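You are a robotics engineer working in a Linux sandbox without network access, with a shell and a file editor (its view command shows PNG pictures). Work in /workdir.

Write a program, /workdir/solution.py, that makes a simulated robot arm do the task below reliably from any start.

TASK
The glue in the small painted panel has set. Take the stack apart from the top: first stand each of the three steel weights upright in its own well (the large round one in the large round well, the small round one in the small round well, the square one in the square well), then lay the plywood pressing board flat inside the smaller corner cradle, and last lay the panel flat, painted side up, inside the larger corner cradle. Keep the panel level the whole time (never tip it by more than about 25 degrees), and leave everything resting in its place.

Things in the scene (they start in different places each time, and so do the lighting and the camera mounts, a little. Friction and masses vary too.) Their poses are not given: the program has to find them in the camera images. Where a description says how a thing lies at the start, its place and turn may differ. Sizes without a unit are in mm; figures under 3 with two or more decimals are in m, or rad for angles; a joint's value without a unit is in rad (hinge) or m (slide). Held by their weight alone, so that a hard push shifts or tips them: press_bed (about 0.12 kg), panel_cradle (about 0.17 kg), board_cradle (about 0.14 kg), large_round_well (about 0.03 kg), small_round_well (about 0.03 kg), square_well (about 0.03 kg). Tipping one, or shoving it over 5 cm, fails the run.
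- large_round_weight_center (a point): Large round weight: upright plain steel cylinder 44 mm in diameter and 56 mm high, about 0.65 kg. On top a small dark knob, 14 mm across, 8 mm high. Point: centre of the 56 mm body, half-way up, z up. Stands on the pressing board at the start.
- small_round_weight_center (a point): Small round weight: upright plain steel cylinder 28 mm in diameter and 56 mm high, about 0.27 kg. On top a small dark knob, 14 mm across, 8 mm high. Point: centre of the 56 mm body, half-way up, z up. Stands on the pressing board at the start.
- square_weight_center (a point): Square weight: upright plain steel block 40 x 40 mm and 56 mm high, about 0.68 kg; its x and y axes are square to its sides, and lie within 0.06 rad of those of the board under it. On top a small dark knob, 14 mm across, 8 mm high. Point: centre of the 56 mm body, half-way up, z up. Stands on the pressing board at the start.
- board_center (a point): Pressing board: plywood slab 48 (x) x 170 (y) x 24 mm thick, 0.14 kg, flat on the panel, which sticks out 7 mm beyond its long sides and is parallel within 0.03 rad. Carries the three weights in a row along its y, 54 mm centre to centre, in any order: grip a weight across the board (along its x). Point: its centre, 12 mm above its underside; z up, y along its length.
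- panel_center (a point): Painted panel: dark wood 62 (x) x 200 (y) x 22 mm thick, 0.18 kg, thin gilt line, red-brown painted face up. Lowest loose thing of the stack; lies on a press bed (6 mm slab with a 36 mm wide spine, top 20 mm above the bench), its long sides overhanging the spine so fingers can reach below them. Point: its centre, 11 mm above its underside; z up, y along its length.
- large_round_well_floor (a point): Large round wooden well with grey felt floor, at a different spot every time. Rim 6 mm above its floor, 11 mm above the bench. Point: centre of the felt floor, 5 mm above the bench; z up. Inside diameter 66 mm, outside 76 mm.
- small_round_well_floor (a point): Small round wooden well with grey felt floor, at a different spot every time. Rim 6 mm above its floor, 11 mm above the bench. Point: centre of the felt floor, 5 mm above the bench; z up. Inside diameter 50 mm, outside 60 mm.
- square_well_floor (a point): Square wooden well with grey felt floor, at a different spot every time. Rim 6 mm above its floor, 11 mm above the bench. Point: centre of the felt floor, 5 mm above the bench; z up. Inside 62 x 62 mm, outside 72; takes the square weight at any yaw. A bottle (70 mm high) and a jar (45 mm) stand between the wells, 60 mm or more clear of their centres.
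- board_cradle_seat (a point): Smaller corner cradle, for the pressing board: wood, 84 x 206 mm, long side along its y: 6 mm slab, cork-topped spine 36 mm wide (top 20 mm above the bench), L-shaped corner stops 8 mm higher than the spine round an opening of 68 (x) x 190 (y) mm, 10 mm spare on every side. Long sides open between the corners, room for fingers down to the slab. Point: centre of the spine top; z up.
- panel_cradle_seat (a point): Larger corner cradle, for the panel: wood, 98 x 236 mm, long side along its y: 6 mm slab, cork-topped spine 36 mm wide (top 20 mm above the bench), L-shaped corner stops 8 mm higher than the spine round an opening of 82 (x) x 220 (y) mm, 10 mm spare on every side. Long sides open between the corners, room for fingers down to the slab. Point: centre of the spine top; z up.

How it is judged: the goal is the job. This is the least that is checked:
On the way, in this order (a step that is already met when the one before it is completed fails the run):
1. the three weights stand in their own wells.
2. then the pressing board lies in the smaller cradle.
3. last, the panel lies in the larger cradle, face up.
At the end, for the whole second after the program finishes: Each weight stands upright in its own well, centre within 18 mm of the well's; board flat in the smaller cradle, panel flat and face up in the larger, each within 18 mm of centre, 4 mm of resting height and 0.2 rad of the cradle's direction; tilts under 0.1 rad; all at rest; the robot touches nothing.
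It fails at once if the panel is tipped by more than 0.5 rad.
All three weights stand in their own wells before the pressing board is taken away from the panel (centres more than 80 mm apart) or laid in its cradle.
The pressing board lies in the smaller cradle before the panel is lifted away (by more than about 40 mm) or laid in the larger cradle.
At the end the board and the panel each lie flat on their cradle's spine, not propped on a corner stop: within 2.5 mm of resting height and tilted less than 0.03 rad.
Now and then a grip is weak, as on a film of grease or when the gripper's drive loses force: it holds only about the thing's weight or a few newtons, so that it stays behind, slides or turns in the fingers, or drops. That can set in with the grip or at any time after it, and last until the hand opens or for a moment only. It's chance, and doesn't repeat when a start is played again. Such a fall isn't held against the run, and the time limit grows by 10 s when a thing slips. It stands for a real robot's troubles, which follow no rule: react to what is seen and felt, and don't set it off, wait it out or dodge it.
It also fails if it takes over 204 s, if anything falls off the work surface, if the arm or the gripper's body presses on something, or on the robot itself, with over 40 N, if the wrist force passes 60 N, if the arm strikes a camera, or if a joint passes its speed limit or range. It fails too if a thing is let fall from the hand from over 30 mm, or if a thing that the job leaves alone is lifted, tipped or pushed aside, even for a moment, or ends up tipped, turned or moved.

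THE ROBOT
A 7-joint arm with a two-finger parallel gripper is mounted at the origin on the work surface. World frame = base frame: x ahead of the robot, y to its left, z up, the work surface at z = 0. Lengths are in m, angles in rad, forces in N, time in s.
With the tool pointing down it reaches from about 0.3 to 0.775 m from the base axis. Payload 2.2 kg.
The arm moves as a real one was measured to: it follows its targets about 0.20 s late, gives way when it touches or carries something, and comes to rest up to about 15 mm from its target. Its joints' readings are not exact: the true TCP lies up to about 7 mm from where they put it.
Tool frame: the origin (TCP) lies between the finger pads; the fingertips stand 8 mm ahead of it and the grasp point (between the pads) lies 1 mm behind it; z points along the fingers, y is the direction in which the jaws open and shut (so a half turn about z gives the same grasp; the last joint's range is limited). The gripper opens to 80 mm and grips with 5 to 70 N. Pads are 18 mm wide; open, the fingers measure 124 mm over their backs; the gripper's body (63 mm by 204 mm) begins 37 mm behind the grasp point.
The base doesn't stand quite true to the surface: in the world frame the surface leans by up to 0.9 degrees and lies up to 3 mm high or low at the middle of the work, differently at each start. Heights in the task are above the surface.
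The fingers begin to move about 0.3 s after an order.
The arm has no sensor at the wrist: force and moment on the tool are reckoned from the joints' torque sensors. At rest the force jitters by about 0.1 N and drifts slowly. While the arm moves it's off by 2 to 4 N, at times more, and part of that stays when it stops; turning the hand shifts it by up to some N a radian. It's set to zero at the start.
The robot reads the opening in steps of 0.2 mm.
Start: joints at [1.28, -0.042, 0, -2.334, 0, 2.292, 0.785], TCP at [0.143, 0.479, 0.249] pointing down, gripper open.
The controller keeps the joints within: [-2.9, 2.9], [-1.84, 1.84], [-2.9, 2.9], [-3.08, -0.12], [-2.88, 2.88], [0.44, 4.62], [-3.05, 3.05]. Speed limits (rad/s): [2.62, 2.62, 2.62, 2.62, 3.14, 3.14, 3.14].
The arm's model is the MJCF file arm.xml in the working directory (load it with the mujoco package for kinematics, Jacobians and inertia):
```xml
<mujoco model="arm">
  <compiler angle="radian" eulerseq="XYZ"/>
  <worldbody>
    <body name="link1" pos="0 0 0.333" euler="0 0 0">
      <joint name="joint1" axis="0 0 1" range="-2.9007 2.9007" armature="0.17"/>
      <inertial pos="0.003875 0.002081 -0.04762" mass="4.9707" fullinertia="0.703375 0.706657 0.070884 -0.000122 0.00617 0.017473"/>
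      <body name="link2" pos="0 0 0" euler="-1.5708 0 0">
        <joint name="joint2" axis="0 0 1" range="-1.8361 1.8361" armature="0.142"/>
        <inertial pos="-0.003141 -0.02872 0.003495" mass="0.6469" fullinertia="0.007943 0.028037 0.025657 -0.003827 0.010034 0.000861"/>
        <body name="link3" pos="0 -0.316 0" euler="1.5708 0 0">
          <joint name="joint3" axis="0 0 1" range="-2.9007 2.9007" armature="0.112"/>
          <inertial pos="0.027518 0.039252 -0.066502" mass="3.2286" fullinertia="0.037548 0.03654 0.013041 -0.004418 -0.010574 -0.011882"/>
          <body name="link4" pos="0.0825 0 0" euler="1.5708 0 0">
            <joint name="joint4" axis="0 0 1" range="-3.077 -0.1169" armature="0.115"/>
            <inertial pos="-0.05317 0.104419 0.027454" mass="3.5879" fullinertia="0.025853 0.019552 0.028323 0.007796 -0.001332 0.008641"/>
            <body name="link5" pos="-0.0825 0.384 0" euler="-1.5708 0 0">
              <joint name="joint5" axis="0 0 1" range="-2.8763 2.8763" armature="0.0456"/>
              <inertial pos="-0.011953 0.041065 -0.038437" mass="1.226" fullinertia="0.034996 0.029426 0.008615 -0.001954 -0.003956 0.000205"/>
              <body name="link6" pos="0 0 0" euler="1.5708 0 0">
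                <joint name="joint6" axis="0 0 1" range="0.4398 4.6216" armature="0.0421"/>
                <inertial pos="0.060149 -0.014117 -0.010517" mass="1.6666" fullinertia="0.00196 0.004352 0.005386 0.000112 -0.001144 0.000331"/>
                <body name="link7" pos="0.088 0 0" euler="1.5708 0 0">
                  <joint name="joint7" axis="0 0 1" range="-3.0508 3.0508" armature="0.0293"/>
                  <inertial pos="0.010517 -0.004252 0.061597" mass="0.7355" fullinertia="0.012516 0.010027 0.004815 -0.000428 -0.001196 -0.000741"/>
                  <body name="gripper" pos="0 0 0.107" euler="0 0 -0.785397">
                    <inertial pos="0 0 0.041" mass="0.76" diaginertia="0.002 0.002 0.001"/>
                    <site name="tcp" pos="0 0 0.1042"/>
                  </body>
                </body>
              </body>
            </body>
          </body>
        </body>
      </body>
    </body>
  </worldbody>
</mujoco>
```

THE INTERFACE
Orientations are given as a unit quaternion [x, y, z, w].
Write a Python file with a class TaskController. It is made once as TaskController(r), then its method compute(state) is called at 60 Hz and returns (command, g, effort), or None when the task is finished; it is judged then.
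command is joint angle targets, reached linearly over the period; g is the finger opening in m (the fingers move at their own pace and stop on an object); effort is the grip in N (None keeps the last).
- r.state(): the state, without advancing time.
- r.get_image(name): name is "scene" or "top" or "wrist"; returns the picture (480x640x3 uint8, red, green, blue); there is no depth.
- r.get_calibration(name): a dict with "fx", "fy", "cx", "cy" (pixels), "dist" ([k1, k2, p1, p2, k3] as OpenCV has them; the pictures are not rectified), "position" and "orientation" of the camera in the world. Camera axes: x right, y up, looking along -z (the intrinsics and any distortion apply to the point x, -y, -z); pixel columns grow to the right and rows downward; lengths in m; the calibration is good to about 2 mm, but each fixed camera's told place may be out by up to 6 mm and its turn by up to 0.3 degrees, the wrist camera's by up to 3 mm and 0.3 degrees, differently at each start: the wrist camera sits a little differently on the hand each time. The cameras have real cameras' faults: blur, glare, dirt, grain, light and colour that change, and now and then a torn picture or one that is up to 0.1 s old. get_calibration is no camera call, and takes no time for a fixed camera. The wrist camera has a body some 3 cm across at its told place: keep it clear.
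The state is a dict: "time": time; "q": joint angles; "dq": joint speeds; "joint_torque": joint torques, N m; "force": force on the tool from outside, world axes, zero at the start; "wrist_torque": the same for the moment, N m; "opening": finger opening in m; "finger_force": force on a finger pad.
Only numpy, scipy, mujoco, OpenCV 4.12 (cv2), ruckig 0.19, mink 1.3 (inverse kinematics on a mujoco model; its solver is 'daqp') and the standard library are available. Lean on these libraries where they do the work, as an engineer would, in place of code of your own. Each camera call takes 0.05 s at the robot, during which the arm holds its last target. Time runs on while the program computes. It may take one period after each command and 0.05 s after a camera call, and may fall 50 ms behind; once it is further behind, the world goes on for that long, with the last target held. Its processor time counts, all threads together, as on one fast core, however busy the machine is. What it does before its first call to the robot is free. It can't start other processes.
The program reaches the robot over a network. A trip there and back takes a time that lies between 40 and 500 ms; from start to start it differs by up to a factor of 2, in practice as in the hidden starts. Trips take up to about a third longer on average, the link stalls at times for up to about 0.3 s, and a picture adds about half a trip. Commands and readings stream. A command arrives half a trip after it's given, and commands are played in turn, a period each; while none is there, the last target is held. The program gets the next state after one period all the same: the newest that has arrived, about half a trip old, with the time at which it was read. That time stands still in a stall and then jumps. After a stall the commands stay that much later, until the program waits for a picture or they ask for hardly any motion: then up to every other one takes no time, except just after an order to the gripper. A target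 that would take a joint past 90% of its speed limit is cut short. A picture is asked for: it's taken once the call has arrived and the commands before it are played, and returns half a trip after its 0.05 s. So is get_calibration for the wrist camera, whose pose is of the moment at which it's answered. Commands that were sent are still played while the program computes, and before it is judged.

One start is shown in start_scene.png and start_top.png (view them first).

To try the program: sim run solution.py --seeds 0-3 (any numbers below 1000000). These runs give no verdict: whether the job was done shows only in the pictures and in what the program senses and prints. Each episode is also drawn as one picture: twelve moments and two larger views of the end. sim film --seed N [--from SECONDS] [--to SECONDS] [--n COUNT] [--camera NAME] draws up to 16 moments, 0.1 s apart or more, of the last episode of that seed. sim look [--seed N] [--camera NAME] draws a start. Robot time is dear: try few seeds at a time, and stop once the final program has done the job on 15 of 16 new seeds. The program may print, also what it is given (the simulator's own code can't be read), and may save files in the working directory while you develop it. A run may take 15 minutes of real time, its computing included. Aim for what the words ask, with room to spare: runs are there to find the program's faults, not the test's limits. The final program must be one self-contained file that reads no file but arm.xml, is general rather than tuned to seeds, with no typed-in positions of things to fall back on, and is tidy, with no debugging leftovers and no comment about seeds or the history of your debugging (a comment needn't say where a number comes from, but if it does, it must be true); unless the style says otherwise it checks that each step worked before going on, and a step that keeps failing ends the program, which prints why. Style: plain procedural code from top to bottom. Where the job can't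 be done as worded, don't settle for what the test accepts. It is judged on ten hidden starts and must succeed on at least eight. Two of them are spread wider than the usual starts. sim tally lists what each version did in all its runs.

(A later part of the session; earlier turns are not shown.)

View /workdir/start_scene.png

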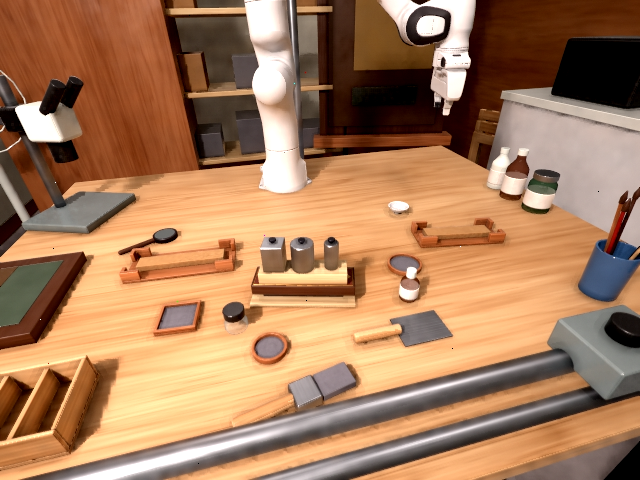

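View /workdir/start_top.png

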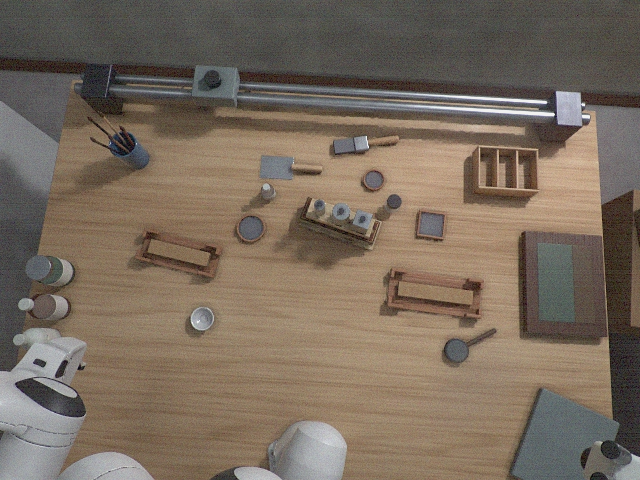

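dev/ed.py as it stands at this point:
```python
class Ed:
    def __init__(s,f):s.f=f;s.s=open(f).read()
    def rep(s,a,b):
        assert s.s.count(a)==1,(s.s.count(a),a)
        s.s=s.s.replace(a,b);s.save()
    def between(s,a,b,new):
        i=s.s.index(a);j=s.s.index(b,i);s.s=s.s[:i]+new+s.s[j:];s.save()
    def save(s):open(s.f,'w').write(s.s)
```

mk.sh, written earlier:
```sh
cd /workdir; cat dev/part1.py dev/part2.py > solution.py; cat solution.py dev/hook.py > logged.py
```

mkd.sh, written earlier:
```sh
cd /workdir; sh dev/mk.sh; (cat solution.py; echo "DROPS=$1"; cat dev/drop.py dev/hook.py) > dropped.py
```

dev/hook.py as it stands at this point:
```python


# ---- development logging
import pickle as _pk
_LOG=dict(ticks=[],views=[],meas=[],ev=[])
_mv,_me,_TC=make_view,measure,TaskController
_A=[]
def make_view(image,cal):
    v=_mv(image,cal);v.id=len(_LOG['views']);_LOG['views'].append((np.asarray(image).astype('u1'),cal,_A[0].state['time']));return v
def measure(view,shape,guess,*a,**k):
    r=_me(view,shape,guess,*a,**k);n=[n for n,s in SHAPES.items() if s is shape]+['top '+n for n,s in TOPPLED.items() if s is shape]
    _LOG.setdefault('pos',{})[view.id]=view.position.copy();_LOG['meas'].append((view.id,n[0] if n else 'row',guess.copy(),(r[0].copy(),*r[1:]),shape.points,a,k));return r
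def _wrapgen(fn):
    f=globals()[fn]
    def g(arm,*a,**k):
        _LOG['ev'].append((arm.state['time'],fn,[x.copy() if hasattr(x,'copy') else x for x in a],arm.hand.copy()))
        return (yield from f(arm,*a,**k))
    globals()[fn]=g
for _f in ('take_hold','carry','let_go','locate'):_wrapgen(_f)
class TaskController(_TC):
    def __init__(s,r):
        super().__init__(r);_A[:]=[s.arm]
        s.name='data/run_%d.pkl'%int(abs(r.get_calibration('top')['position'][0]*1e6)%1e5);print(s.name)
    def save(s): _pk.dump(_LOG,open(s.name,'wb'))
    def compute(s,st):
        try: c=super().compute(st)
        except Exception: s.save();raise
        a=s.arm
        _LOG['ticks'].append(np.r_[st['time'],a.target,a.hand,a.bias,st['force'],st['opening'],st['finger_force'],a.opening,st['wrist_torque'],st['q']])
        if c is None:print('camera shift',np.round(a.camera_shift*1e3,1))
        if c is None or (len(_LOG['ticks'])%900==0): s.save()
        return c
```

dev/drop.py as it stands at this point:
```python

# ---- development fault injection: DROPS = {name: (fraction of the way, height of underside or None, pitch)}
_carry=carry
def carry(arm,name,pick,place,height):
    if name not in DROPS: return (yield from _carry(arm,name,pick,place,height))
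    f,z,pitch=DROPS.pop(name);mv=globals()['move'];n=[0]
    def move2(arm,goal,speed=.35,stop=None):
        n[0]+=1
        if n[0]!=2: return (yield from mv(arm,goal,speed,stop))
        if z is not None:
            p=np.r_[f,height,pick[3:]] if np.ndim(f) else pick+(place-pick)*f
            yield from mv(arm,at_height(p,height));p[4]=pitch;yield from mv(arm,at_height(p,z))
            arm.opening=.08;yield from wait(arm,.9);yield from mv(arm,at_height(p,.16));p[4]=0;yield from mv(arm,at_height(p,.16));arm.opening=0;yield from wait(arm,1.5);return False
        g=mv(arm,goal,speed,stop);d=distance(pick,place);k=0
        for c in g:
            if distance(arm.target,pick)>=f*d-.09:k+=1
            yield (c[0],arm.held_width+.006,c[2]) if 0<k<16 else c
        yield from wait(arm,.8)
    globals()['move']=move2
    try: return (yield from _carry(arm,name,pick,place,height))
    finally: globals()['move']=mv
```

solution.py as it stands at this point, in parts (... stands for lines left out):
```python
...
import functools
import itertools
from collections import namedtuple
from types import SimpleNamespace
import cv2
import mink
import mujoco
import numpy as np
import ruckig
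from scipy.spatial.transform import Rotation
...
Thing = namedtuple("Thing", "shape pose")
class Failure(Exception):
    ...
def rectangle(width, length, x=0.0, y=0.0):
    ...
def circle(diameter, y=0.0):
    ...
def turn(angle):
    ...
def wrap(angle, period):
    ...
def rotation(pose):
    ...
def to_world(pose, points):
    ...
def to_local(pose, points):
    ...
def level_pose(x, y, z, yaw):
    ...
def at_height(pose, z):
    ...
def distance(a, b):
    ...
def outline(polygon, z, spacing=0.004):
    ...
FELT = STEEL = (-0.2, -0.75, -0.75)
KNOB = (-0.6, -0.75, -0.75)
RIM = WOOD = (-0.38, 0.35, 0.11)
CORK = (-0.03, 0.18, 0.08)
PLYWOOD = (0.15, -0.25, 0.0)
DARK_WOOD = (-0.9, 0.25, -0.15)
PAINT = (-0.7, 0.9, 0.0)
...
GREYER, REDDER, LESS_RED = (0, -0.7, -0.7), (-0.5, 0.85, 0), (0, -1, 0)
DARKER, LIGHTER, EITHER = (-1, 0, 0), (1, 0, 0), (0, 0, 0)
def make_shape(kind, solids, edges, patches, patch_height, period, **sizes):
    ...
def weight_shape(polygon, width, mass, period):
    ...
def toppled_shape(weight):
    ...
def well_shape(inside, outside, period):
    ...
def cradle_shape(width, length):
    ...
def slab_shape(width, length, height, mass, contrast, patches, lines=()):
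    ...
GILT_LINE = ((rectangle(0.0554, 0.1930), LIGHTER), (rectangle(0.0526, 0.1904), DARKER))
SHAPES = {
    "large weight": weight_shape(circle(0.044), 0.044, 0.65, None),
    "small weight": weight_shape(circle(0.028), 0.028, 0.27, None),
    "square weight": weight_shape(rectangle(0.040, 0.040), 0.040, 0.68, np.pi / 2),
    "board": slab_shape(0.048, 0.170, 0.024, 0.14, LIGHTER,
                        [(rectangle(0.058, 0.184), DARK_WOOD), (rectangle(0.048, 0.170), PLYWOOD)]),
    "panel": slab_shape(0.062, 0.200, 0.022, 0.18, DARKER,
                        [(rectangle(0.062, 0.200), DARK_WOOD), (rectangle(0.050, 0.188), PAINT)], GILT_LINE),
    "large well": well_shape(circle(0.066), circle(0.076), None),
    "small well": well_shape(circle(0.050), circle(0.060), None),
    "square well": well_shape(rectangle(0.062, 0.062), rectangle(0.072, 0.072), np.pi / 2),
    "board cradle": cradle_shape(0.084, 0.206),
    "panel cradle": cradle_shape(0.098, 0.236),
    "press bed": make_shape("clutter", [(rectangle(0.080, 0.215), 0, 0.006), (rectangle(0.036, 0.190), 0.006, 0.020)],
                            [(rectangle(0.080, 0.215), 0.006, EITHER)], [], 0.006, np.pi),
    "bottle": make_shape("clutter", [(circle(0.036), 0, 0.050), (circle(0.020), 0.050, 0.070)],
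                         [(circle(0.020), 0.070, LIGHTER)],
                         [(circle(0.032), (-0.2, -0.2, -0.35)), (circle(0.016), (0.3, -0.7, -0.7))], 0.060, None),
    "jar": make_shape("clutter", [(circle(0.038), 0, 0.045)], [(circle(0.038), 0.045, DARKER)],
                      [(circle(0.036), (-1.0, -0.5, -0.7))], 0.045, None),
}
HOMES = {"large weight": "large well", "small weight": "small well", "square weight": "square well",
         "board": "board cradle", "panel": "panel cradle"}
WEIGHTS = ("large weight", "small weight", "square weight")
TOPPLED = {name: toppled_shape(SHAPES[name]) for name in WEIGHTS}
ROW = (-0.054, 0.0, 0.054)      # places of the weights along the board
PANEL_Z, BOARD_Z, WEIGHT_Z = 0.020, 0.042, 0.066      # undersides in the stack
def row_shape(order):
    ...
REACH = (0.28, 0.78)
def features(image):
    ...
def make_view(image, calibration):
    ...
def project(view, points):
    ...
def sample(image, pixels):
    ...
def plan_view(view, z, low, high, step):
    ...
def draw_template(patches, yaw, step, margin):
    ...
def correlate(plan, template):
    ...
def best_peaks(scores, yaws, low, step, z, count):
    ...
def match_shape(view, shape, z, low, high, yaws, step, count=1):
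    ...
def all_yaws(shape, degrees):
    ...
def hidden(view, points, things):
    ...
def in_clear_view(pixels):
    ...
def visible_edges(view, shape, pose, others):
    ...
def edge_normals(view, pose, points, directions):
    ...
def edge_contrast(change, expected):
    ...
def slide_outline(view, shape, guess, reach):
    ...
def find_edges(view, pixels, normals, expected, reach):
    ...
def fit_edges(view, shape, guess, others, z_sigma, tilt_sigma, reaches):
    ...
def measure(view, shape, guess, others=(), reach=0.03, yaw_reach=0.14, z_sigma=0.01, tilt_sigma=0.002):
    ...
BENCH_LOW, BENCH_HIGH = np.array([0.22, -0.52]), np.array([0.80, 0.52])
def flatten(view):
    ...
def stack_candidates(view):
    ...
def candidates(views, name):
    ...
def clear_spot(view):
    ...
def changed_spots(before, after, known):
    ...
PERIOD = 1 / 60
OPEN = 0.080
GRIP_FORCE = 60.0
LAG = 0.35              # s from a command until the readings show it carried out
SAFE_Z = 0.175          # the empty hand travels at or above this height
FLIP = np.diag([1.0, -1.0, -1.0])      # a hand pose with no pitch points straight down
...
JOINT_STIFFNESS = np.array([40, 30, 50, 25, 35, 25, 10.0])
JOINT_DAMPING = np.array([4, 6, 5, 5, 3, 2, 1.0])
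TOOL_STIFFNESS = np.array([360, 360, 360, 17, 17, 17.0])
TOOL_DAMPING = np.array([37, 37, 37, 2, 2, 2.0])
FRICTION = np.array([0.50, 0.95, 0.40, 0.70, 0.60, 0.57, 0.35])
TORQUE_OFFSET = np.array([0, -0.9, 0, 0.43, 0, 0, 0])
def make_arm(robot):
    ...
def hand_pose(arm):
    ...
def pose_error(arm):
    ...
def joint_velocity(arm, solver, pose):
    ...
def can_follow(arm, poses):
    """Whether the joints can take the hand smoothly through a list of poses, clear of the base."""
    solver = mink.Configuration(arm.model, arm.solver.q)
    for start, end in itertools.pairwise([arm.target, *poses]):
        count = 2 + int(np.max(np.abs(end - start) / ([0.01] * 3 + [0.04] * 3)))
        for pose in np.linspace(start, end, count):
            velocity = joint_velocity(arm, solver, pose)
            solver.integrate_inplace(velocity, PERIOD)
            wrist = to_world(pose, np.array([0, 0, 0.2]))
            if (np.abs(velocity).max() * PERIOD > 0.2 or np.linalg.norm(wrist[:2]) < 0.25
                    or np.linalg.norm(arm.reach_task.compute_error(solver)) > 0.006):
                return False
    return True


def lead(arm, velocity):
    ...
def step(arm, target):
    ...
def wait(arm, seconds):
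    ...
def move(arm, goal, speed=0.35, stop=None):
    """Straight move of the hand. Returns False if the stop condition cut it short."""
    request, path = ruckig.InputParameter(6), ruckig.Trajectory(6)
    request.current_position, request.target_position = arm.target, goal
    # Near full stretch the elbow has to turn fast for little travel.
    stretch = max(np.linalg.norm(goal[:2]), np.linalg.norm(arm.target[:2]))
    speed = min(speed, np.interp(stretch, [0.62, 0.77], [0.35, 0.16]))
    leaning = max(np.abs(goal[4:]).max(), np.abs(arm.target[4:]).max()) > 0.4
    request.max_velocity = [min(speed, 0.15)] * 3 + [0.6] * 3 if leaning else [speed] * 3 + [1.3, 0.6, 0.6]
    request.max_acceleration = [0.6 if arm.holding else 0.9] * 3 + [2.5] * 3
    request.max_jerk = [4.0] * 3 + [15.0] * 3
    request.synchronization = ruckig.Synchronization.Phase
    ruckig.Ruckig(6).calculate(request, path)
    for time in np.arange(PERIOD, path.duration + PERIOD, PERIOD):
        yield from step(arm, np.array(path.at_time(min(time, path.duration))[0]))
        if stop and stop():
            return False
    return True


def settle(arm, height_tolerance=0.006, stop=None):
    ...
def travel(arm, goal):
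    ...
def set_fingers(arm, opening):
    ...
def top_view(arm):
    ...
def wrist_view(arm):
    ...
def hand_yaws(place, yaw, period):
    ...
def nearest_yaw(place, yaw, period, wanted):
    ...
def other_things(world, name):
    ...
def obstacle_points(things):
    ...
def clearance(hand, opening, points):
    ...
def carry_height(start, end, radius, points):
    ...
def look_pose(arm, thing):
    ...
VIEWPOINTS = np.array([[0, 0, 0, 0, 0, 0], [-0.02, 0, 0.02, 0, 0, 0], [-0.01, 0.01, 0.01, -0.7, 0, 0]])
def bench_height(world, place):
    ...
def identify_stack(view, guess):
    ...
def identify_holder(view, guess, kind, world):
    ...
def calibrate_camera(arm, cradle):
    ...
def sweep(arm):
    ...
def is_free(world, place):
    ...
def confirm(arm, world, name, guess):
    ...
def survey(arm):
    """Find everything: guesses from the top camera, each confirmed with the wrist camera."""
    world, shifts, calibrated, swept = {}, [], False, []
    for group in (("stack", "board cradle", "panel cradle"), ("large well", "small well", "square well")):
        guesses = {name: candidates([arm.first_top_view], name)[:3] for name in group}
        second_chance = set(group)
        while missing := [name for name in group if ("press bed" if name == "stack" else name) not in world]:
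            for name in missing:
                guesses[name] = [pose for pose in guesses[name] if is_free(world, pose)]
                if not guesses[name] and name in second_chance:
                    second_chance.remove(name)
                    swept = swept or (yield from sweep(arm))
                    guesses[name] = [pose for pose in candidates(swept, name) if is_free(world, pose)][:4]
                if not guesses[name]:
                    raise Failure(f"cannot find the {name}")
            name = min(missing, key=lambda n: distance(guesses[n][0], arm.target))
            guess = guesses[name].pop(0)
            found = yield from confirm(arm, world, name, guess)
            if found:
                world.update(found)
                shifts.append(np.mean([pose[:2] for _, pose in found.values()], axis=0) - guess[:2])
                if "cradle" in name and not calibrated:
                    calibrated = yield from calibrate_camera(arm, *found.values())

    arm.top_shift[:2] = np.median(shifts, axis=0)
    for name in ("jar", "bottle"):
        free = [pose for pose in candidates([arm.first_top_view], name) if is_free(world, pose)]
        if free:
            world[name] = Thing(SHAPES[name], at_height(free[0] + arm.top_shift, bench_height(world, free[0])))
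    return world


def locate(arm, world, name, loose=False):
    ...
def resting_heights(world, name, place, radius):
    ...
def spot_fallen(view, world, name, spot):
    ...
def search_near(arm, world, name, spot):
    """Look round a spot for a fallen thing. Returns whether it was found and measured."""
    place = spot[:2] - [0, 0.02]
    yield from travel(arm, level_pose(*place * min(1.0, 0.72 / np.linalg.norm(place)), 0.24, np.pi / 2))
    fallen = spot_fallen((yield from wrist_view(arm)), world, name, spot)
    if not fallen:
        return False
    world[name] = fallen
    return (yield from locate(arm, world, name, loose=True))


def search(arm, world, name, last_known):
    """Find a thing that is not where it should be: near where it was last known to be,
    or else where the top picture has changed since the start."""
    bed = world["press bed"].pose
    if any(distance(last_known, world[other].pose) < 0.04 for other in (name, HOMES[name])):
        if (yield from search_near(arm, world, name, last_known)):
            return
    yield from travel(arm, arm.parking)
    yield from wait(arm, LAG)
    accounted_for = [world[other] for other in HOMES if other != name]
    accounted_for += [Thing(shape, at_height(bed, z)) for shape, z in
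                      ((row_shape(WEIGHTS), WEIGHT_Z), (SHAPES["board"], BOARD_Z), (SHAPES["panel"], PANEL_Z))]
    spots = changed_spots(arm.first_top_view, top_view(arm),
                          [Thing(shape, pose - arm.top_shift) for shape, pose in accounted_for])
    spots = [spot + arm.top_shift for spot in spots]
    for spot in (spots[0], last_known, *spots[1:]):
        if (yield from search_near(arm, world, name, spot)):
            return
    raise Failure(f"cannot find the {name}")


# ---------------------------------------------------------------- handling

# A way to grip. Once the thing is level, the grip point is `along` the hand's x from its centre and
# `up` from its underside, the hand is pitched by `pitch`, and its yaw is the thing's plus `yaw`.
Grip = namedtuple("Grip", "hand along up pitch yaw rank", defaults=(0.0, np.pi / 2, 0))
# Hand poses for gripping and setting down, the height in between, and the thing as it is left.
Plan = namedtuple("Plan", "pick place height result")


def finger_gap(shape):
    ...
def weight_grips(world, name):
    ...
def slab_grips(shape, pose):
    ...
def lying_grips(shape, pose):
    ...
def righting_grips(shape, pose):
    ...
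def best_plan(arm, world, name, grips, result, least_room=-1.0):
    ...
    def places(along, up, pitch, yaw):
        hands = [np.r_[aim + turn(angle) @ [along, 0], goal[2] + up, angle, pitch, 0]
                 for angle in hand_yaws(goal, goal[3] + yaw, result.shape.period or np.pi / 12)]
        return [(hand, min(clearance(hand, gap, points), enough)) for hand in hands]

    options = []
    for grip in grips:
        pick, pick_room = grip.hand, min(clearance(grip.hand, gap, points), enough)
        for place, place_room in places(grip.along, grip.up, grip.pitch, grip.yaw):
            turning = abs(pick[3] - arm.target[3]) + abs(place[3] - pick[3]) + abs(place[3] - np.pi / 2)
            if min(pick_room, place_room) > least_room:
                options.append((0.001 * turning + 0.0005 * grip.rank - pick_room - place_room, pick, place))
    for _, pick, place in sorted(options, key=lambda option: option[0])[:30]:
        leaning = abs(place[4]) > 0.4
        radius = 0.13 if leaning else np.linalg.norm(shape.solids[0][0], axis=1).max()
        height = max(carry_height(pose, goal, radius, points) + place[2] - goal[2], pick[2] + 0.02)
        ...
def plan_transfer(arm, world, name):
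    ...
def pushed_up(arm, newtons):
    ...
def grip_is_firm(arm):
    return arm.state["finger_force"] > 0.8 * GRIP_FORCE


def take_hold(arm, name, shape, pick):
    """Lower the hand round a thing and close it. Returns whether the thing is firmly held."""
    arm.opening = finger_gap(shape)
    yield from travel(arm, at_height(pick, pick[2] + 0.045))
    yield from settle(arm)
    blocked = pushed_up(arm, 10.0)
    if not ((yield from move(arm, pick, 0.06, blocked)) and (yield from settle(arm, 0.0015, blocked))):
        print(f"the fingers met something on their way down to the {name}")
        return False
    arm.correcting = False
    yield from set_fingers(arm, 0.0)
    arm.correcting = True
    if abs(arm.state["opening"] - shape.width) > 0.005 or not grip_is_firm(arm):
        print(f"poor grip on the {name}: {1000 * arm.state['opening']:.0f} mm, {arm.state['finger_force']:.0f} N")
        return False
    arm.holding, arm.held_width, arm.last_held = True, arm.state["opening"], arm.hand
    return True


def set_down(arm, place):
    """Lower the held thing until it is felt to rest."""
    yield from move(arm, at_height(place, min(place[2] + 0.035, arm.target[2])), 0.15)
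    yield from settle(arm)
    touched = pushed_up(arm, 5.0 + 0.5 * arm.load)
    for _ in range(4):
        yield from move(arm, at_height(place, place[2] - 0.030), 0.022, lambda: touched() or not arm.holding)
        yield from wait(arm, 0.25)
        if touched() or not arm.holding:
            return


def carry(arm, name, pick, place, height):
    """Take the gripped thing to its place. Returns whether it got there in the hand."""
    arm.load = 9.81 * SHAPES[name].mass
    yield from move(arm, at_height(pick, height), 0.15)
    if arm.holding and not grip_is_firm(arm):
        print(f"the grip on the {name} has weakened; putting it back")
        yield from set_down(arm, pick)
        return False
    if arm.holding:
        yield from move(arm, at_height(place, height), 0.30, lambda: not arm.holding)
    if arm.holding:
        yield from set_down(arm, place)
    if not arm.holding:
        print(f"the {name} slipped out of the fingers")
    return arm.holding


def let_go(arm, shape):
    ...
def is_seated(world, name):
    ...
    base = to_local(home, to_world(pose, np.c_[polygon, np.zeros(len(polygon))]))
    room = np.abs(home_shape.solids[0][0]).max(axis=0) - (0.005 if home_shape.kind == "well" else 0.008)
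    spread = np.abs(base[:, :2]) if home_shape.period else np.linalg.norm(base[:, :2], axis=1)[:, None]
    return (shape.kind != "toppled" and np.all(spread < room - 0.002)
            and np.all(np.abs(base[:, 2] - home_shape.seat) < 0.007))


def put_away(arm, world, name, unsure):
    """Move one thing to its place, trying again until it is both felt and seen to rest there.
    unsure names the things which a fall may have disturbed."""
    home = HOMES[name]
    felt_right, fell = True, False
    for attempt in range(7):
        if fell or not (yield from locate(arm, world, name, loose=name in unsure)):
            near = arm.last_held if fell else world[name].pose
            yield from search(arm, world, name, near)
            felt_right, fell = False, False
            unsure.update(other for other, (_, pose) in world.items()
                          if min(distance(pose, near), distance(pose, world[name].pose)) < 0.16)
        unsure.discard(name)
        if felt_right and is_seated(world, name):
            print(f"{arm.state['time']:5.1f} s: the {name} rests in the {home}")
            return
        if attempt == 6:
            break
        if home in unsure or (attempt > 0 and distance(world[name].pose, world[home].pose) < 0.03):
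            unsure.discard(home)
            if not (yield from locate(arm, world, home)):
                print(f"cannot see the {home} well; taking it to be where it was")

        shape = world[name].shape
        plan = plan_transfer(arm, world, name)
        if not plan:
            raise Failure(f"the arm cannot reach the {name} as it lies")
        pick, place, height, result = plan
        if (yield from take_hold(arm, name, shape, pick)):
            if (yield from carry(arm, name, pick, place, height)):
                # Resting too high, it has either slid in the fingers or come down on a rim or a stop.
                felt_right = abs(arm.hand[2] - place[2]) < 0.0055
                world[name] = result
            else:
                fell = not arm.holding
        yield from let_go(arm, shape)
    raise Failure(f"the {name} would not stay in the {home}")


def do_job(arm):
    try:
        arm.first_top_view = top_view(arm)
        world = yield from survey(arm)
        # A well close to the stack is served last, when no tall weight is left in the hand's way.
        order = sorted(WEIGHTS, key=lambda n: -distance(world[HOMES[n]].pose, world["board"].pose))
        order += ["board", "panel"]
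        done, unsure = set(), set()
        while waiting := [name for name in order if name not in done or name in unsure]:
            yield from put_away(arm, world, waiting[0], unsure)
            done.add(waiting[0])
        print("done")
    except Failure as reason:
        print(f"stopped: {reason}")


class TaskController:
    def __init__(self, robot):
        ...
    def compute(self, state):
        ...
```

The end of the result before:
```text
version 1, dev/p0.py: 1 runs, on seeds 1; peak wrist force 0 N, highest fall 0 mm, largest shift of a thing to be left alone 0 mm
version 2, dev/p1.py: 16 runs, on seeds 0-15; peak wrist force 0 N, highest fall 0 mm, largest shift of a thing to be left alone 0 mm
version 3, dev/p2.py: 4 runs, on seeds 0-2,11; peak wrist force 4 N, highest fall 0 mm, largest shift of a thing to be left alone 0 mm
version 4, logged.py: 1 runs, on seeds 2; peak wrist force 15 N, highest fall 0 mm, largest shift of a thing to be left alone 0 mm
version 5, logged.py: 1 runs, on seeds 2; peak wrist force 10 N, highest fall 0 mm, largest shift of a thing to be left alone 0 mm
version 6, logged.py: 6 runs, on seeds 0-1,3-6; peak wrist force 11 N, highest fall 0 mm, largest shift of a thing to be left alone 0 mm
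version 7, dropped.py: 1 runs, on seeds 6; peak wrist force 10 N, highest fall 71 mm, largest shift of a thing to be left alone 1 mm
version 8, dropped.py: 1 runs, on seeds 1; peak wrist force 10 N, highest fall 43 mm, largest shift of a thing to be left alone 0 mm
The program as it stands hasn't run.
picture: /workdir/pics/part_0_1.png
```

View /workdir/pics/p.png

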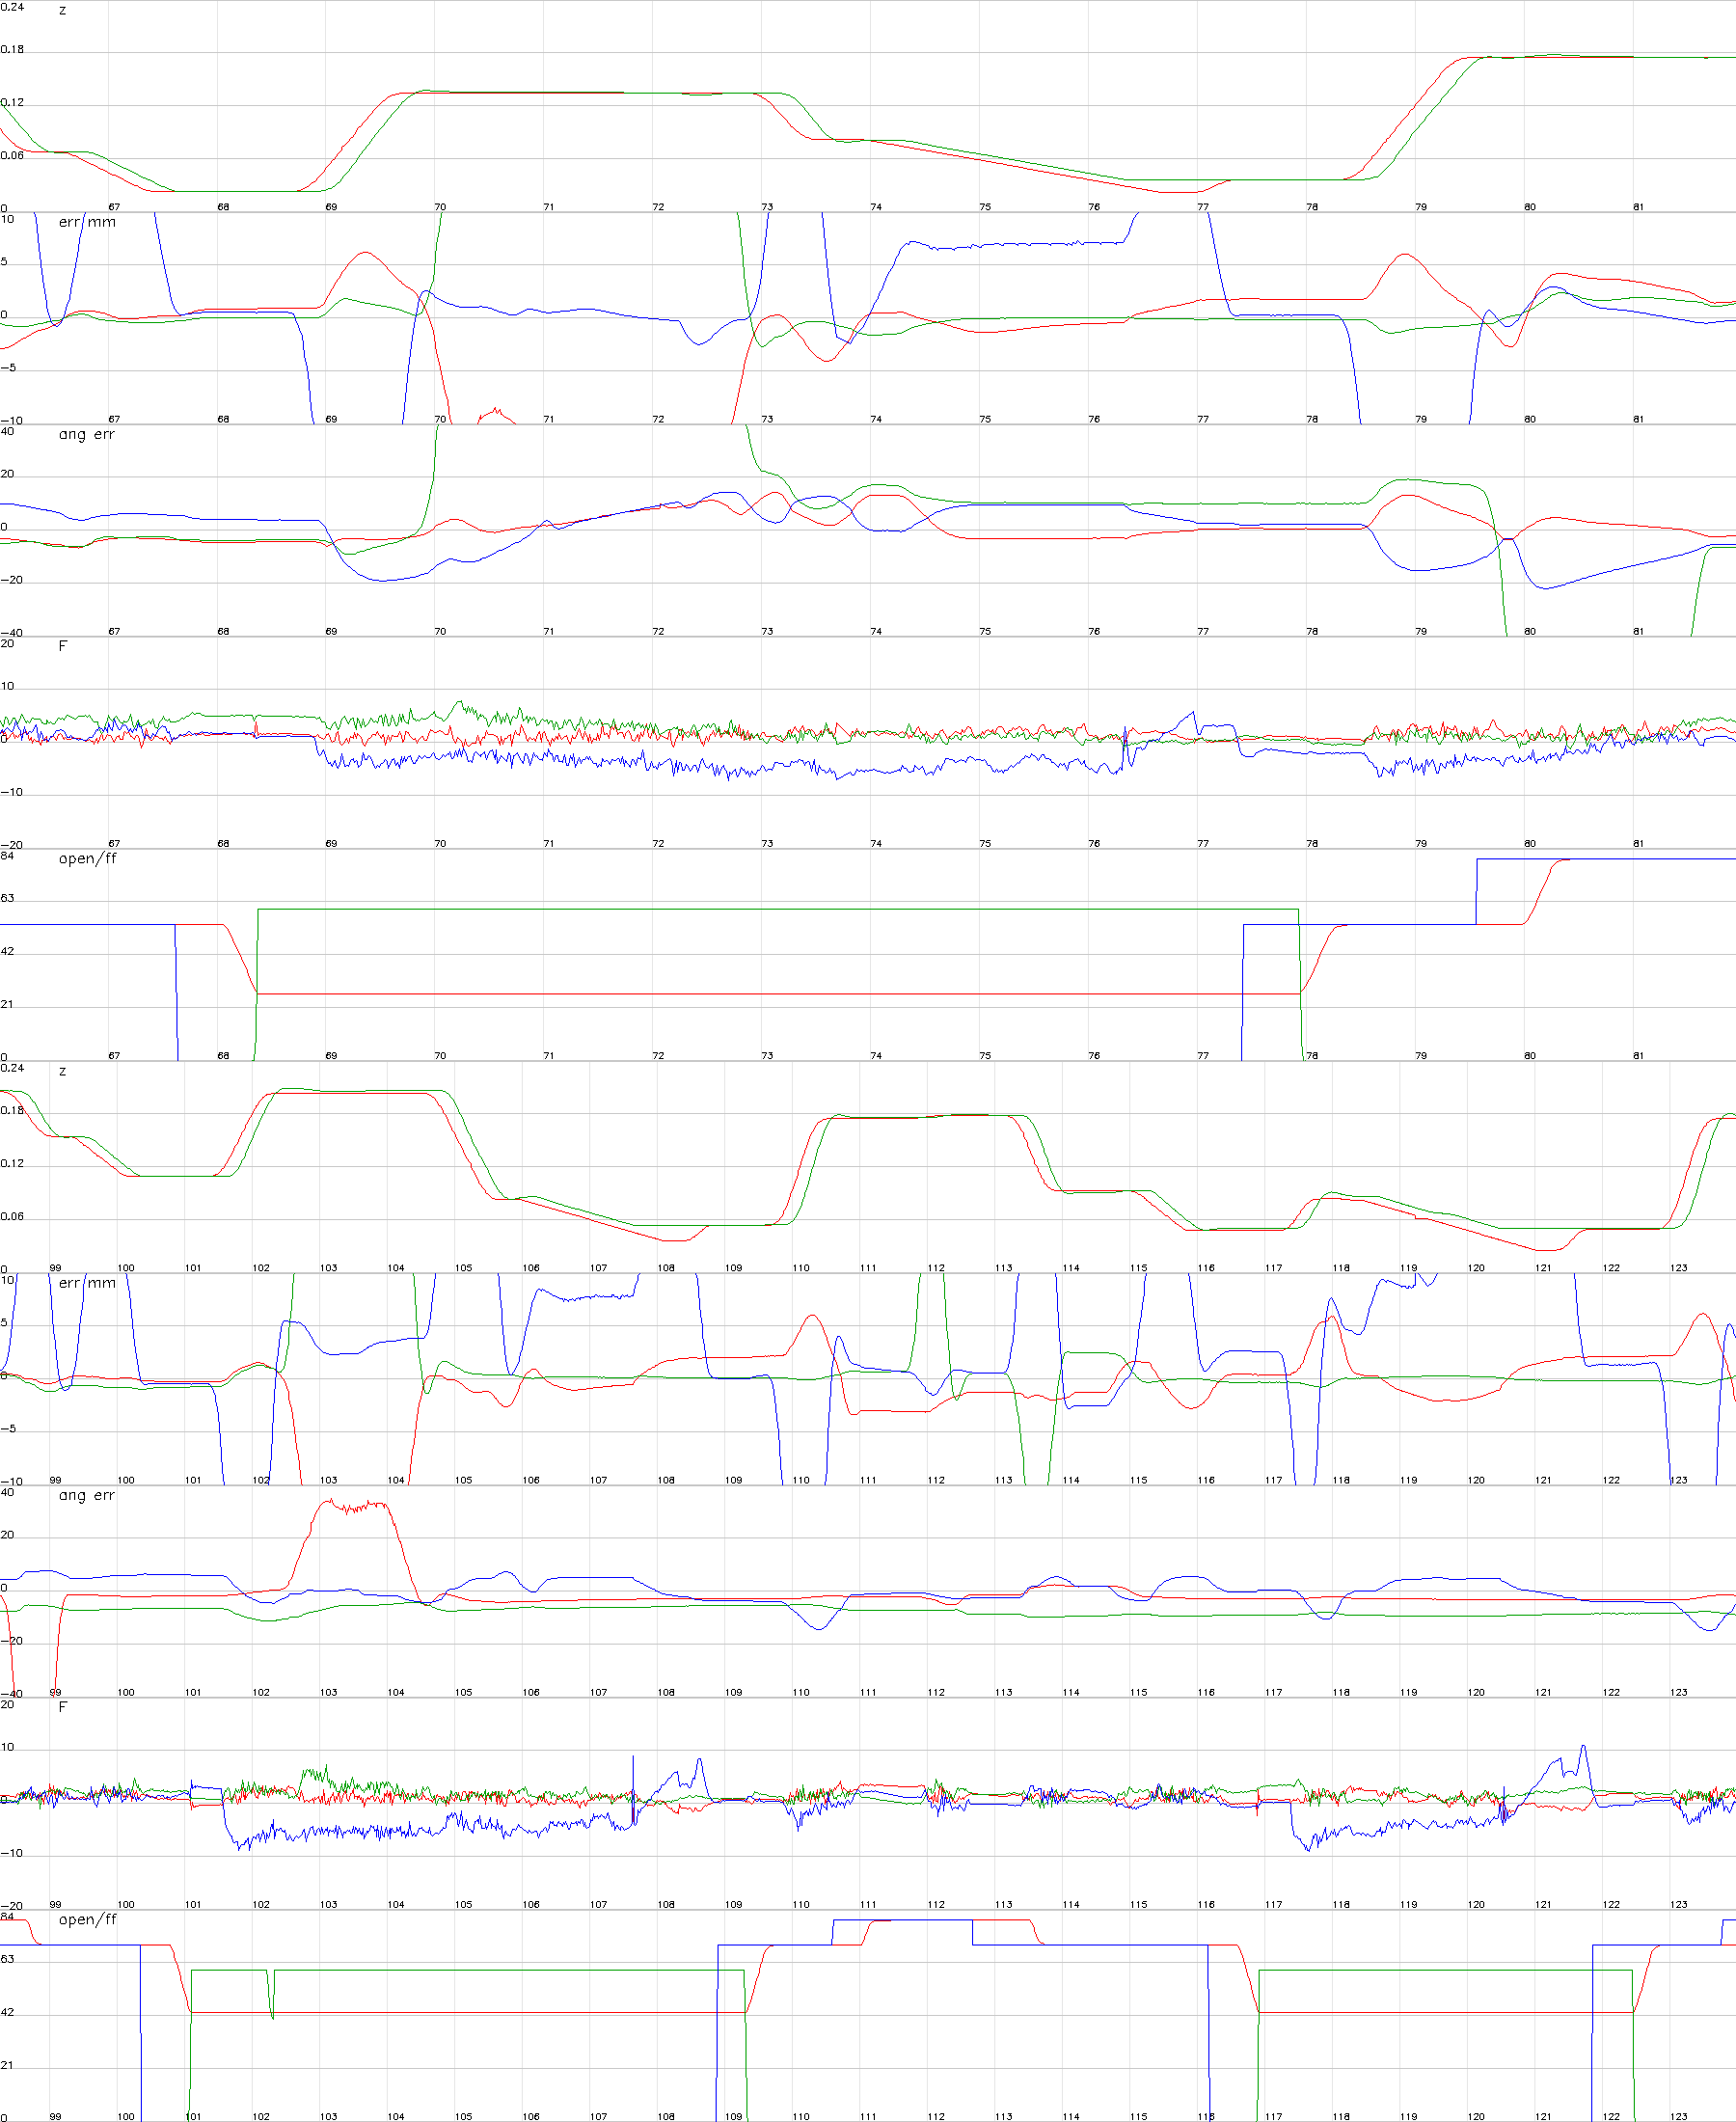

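```bash
cd /workdir; ls -l --time-style=full-iso dropped.py data/run_d2.pkl data/run_79337.pkl pics/film_31_1.png; du -sh data; df -h . | tail -1; free -m
```

```text
-rw-r--r-- 1 agent agent 33071236 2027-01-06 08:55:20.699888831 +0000 data/run_79337.pkl
-rw-r--r-- 1 agent agent 33071236 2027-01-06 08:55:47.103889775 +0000 data/run_d2.pkl
-rw-r--r-- 1 agent agent    59083 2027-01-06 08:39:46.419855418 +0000 dropped.py
-rw-r--r-- 1 agent agent  2131627 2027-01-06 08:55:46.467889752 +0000 pics/film_31_1.png
305M	data
/dev/vda        252G  2.7G   79G   4% /
               total        used        free      shared  buff/cache   available
Mem:            8009         552        7234          13         448        7456
Swap:              0           0           0
```

```bash
cd /workdir; ls -l --time-style=full-iso pics/film_2*.png pics/film_3*.png | awk '{print $7,$9}' | sort; ps aux --sort=-%cpu | head -5
cat > dev/p3.py <<'E'
import numpy as np,time
class TaskController:
    def __init__(s,r):
        s.r=r;s.q=r.state()['q'];s.k=0
        for n in ('top','top','wrist','wrist','wrist'):
            t=time.time();r.get_image(n);print(n,round(time.time()-t,2))
        s.t=time.time()
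    def compute(s,st):
        s.k+=1
        if s.k%120==0:print('2 s of ticks',round(time.time()-s.t,2));s.t=time.time()
        return None if s.k>360 else (s.q+[.1*np.sin(s.k/40),0,0,0,0,0,0],.08,None)
E
time sim run dev/p3.py --seeds 1
```

```text
08:08:27.731340792 pics/film_20_0.png
08:08:27.809670347 pics/film_20_1.png
08:08:27.818421066 pics/film_20_2.png
08:09:13.565768493 pics/film_21_11.png
08:15:31.382488688 pics/film_22_2.png
08:21:33.607816336 pics/film_23_2.png
08:25:12.091824150 pics/film_25_0.png
08:25:12.097707329 pics/film_25_1.png
08:26:59.977902678 pics/film_29_3.png
08:27:00.023698611 pics/film_29_4.png
08:27:00.034731887 pics/film_29_5.png
08:27:00.121528534 pics/film_29_6.png
08:36:40.779848779 pics/film_30_6.png
08:55:46.467889752 pics/film_31_1.png
USER       PID %CPU %MEM    VSZ   RSS TTY      STAT START   TIME COMMAND
agent    27629  100  0.0   7112  4200 ?        R    09:04   0:00 ps aux --sort=-%cpu
root        59  1.7  0.0      0     0 ?        SN   07:55   1:11 [khugepaged]
seed 1: ran (8.35 s)
  peaks (forces smoothed over 0.04 s; joint_speed as a share of its limit): {'wrist_N': 0.54, 'joint_speed': 0.06}
  printed:
    top 0.29
    top 0.14
    wrist 10.87
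    wrist 0.6
    wrist 0.47
    2 s of ticks 1.87
    2 s of ticks 1.86
    2 s of ticks 1.97
seed 1 drawn, picture: /workdir/pics/film_32_1.png
1 run

real	0m23.614s
user	0m0.040s
sys	0m0.021s
```

```bash
cd /workdir; python - <<'E'
import sys;sys.path.insert(0,'dev')
from ed import Ed
e=Ed('dev/part2.py')
e.rep("place[2] - goal[2], pick[2] + 0.02)","place[2] - goal[2], pick[2] + 0.045)")
e.rep('''    return arm.state["finger_force"] > 0.8 * GRIP_FORCE''','''    return arm.state["finger_force"] > 0.8 * GRIP_FORCE and arm.state["opening"] > arm.held_width - 0.003''')
e.rep('''    if abs(arm.state["opening"] - shape.width) > 0.005 or not grip_is_firm(arm):''','''    arm.held_width = arm.state["opening"]
    if abs(arm.held_width - shape.width) > 0.005 or not grip_is_firm(arm):''')
e.rep('''arm.holding, arm.held_width, arm.last_held = True, arm.state["opening"], arm.hand''','''arm.holding, arm.last_held = True, arm.hand''')
e.rep('''    yield from move(arm, at_height(place, min(place[2] + 0.035, arm.target[2])), 0.15)
    yield from settle(arm)
''','''    def lost():
        return not arm.holding

    hover = at_height(place, min(place[2] + 0.035, arm.target[2]))
    if not ((yield from move(arm, hover, 0.15, lost)) and (yield from settle(arm, stop=lost))):
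        return
''')
e.rep("lambda: touched() or not arm.holding)","lambda: touched() or lost())")
e.rep("if touched() or not arm.holding:","if touched() or lost():")
e.rep('''    yield from move(arm, at_height(pick, height), 0.15)
''','''    yield from move(arm, at_height(pick, height), 0.15)
    yield from wait(arm, LAG)      # until the readings show the end of the lift
''')
e.rep('''        yield from set_down(arm, pick)
        return False
''','''        yield from set_down(arm, pick)
        return False
''')
e.rep('''    world[name] = fallen
    return (yield from locate(arm, world, name, loose=True))
''','''    believed, world[name] = world[name], fallen
    if (yield from locate(arm, world, name, loose=True)):
        return True
    world[name] = believed
    return False
''')
e.rep('''has changed since the start."""''','''has changed since the start. Returns whether it was found."""''')
e.rep('''last_known)):
            return
''','''last_known)):
            return True
''')
e.rep('''spot)):
            return
    raise Failure(f"cannot find the {name}")
''','''spot)):
            return True
    return False
''')
e.between("def put_away","def do_job",'''def transfer(arm, world, name):
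    """One pick and place. Returns "placed", "doubtful", "fell" or "not moved"."""
    shape = world[name].shape
    plan = plan_transfer(arm, world, name)
    if not plan:
        raise Failure(f"the arm cannot reach the {name} as it lies")
    outcome = "not moved"
    if (yield from take_hold(arm, name, shape, plan.pick)):
        if (yield from carry(arm, name, plan.pick, plan.place, plan.height)):
            # At rest at the wrong height, it has slid in the fingers or come down on a rim or a stop.
            outcome = "placed" if abs(arm.hand[2] - plan.place[2]) < 0.0055 else "doubtful"
            world[name] = plan.result
        elif not arm.holding:
            outcome = "fell"
    yield from let_go(arm, shape)
    return outcome


def put_away(arm, world, name, unsure, deadline):
    """Move one thing to its place, trying again until it is both felt and seen to rest there;
    past the deadline, being seen there is enough. unsure names what a fall may have disturbed."""
    home, outcome, trusted = HOMES[name], None, True
    for attempt in itertools.count():
        if outcome == "fell" or not (yield from locate(arm, world, name, loose=name in unsure)):
            last_known = arm.last_held if outcome == "fell" else world[name].pose
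            if (yield from search(arm, world, name, last_known)):
                trusted = False
                unsure.update(other for other, (_, pose) in world.items()
                              if min(distance(pose, last_known), distance(pose, world[name].pose)) < 0.16)
            elif outcome == "placed" and is_seated(world, name):
                print(f"cannot make out the {name}, but it was felt to rest in the {home}")
            else:
                raise Failure(f"cannot find the {name}")
        unsure.discard(name)
        if is_seated(world, name) and (trusted or arm.state["time"] > deadline):
            print(f"{arm.state['time']:5.1f} s: the {name} rests in the {home}")
            return
        if attempt == ATTEMPTS:
            raise Failure(f"the {name} is still not in the {home} after {ATTEMPTS} tries")
        if home in unsure or distance(world[name].pose, world[home].pose) < 0.03:
            unsure.discard(home)
            if not (yield from locate(arm, world, home)):
                print(f"cannot make out the {home}; taking it to be where it was")
        outcome = yield from transfer(arm, world, name)
        trusted = outcome == "placed"


''')
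e.rep("            yield from put_away(arm, world, waiting[0], unsure)\n","            yield from put_away(arm, world, waiting[0], unsure, TIME_LIMIT - TRANSFER_TIME * (len(waiting) + 0.5))\n")
e.rep('''# A way to grip.''','''ATTEMPTS = 6
TIME_LIMIT, TRANSFER_TIME = 204.0, 18.0

# A way to grip.''')
e=Ed('dev/hook.py')
e.rep("st['q']])","st['q'],_tm.time()])");e.rep("import pickle as _pk","import pickle as _pk,time as _tm")
e.rep("print('camera shift',np.round(a.camera_shift*1e3,1))","print('camera shift',np.round(a.camera_shift*1e3,1),'wall %.0f'%(_tm.time()-_LOG['ticks'][0][-1]))")
e.rep("%900==0","%3000==0")
e=Ed('dev/drop.py')
e.rep("        if n[0]!=2:","""        if f=='lift' and n[0]==1:
            for k,c in enumerate(mv(arm,goal,speed,stop)): yield (c[0],arm.held_width+.006,c[2]) if k<22 else c
            return True
        if n[0]!=2 or f=='lift':""")
E
cat > dev/t4.py <<'E'
import sys;sys.path[:0]=['.','dev']
from solution import *
class R:state=lambda s:dict(time=0,force=np.zeros(3),q=np.array([1.28,-.042,0,-2.334,0,2.292,.785]))
for r in (.3,.74,.76,.775,.79):
    arm=make_arm(R());arm.correcting=False
    for c in move(arm,level_pose(.5,0,.2,1.57)):pass
    print(r,[can_follow(arm,[level_pose(r*np.cos(a),r*np.sin(a),z,1.57) for z in (.21,.03,.175)]) for a in (-.9,0,.9)])
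E
sh dev/mk.sh; python dev/t4.py
sh dev/mkd.sh "{'large weight':('lift',None,0),'square weight':(.85,None,0),'panel':(.6,None,0)}"; time sim run dropped.py --seeds 3-4
```

```text
0.3 [False, False, False]
0.74 [True, True, True]
0.76 [True, True, True]
0.775 [True, True, True]
0.79 [True, True, True]
seed 3: ran (97.67 s, 17.33 s of it while the program computed)
  peaks (forces smoothed over 0.04 s; joint_speed as a share of its limit): {'wrist_N': 8.43, 'joint_speed': 0.55}
  printed:
    data/run_70333.pkl
    the square weight slipped out of the fingers
    poor grip on the square weight: 2 mm, 0 N
    poor grip on the square weight: 2 mm, 0 N
    poor grip on the square weight: 1 mm, 0 N
    poor grip on the square weight: 2 mm, 0 N
    poor grip on the square weight: 2 mm, 0 N
    stopped: the square weight is still not in the square well after 6 tries
    camera shift [ 0.2 -0.3] wall 335
seed 4: ran (103.13 s, 12.71 s of it while the program computed)
  peaks (forces smoothed over 0.04 s; joint_speed as a share of its limit): {'wrist_N': 7.89, 'joint_speed': 0.56}
  printed:
    data/run_76015.pkl
    the square weight slipped out of the fingers
    poor grip on the square weight: 2 mm, 0 N
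    poor grip on the square weight: 1 mm, 0 N
    poor grip on the square weight: 2 mm, 0 N
    poor grip on the square weight: 2 mm, 0 N
    poor grip on the square weight: 2 mm, 0 N
    stopped: the square weight is still not in the square well after 6 tries
    camera shift [ 0.2 -0. ] wall 421
seed 3 drawn, picture: /workdir/pics/film_34_3.png
seed 4 drawn, picture: /workdir/pics/film_34_4.png
2 run

real	8m0.173s
user	0m0.039s
sys	0m0.006s
```

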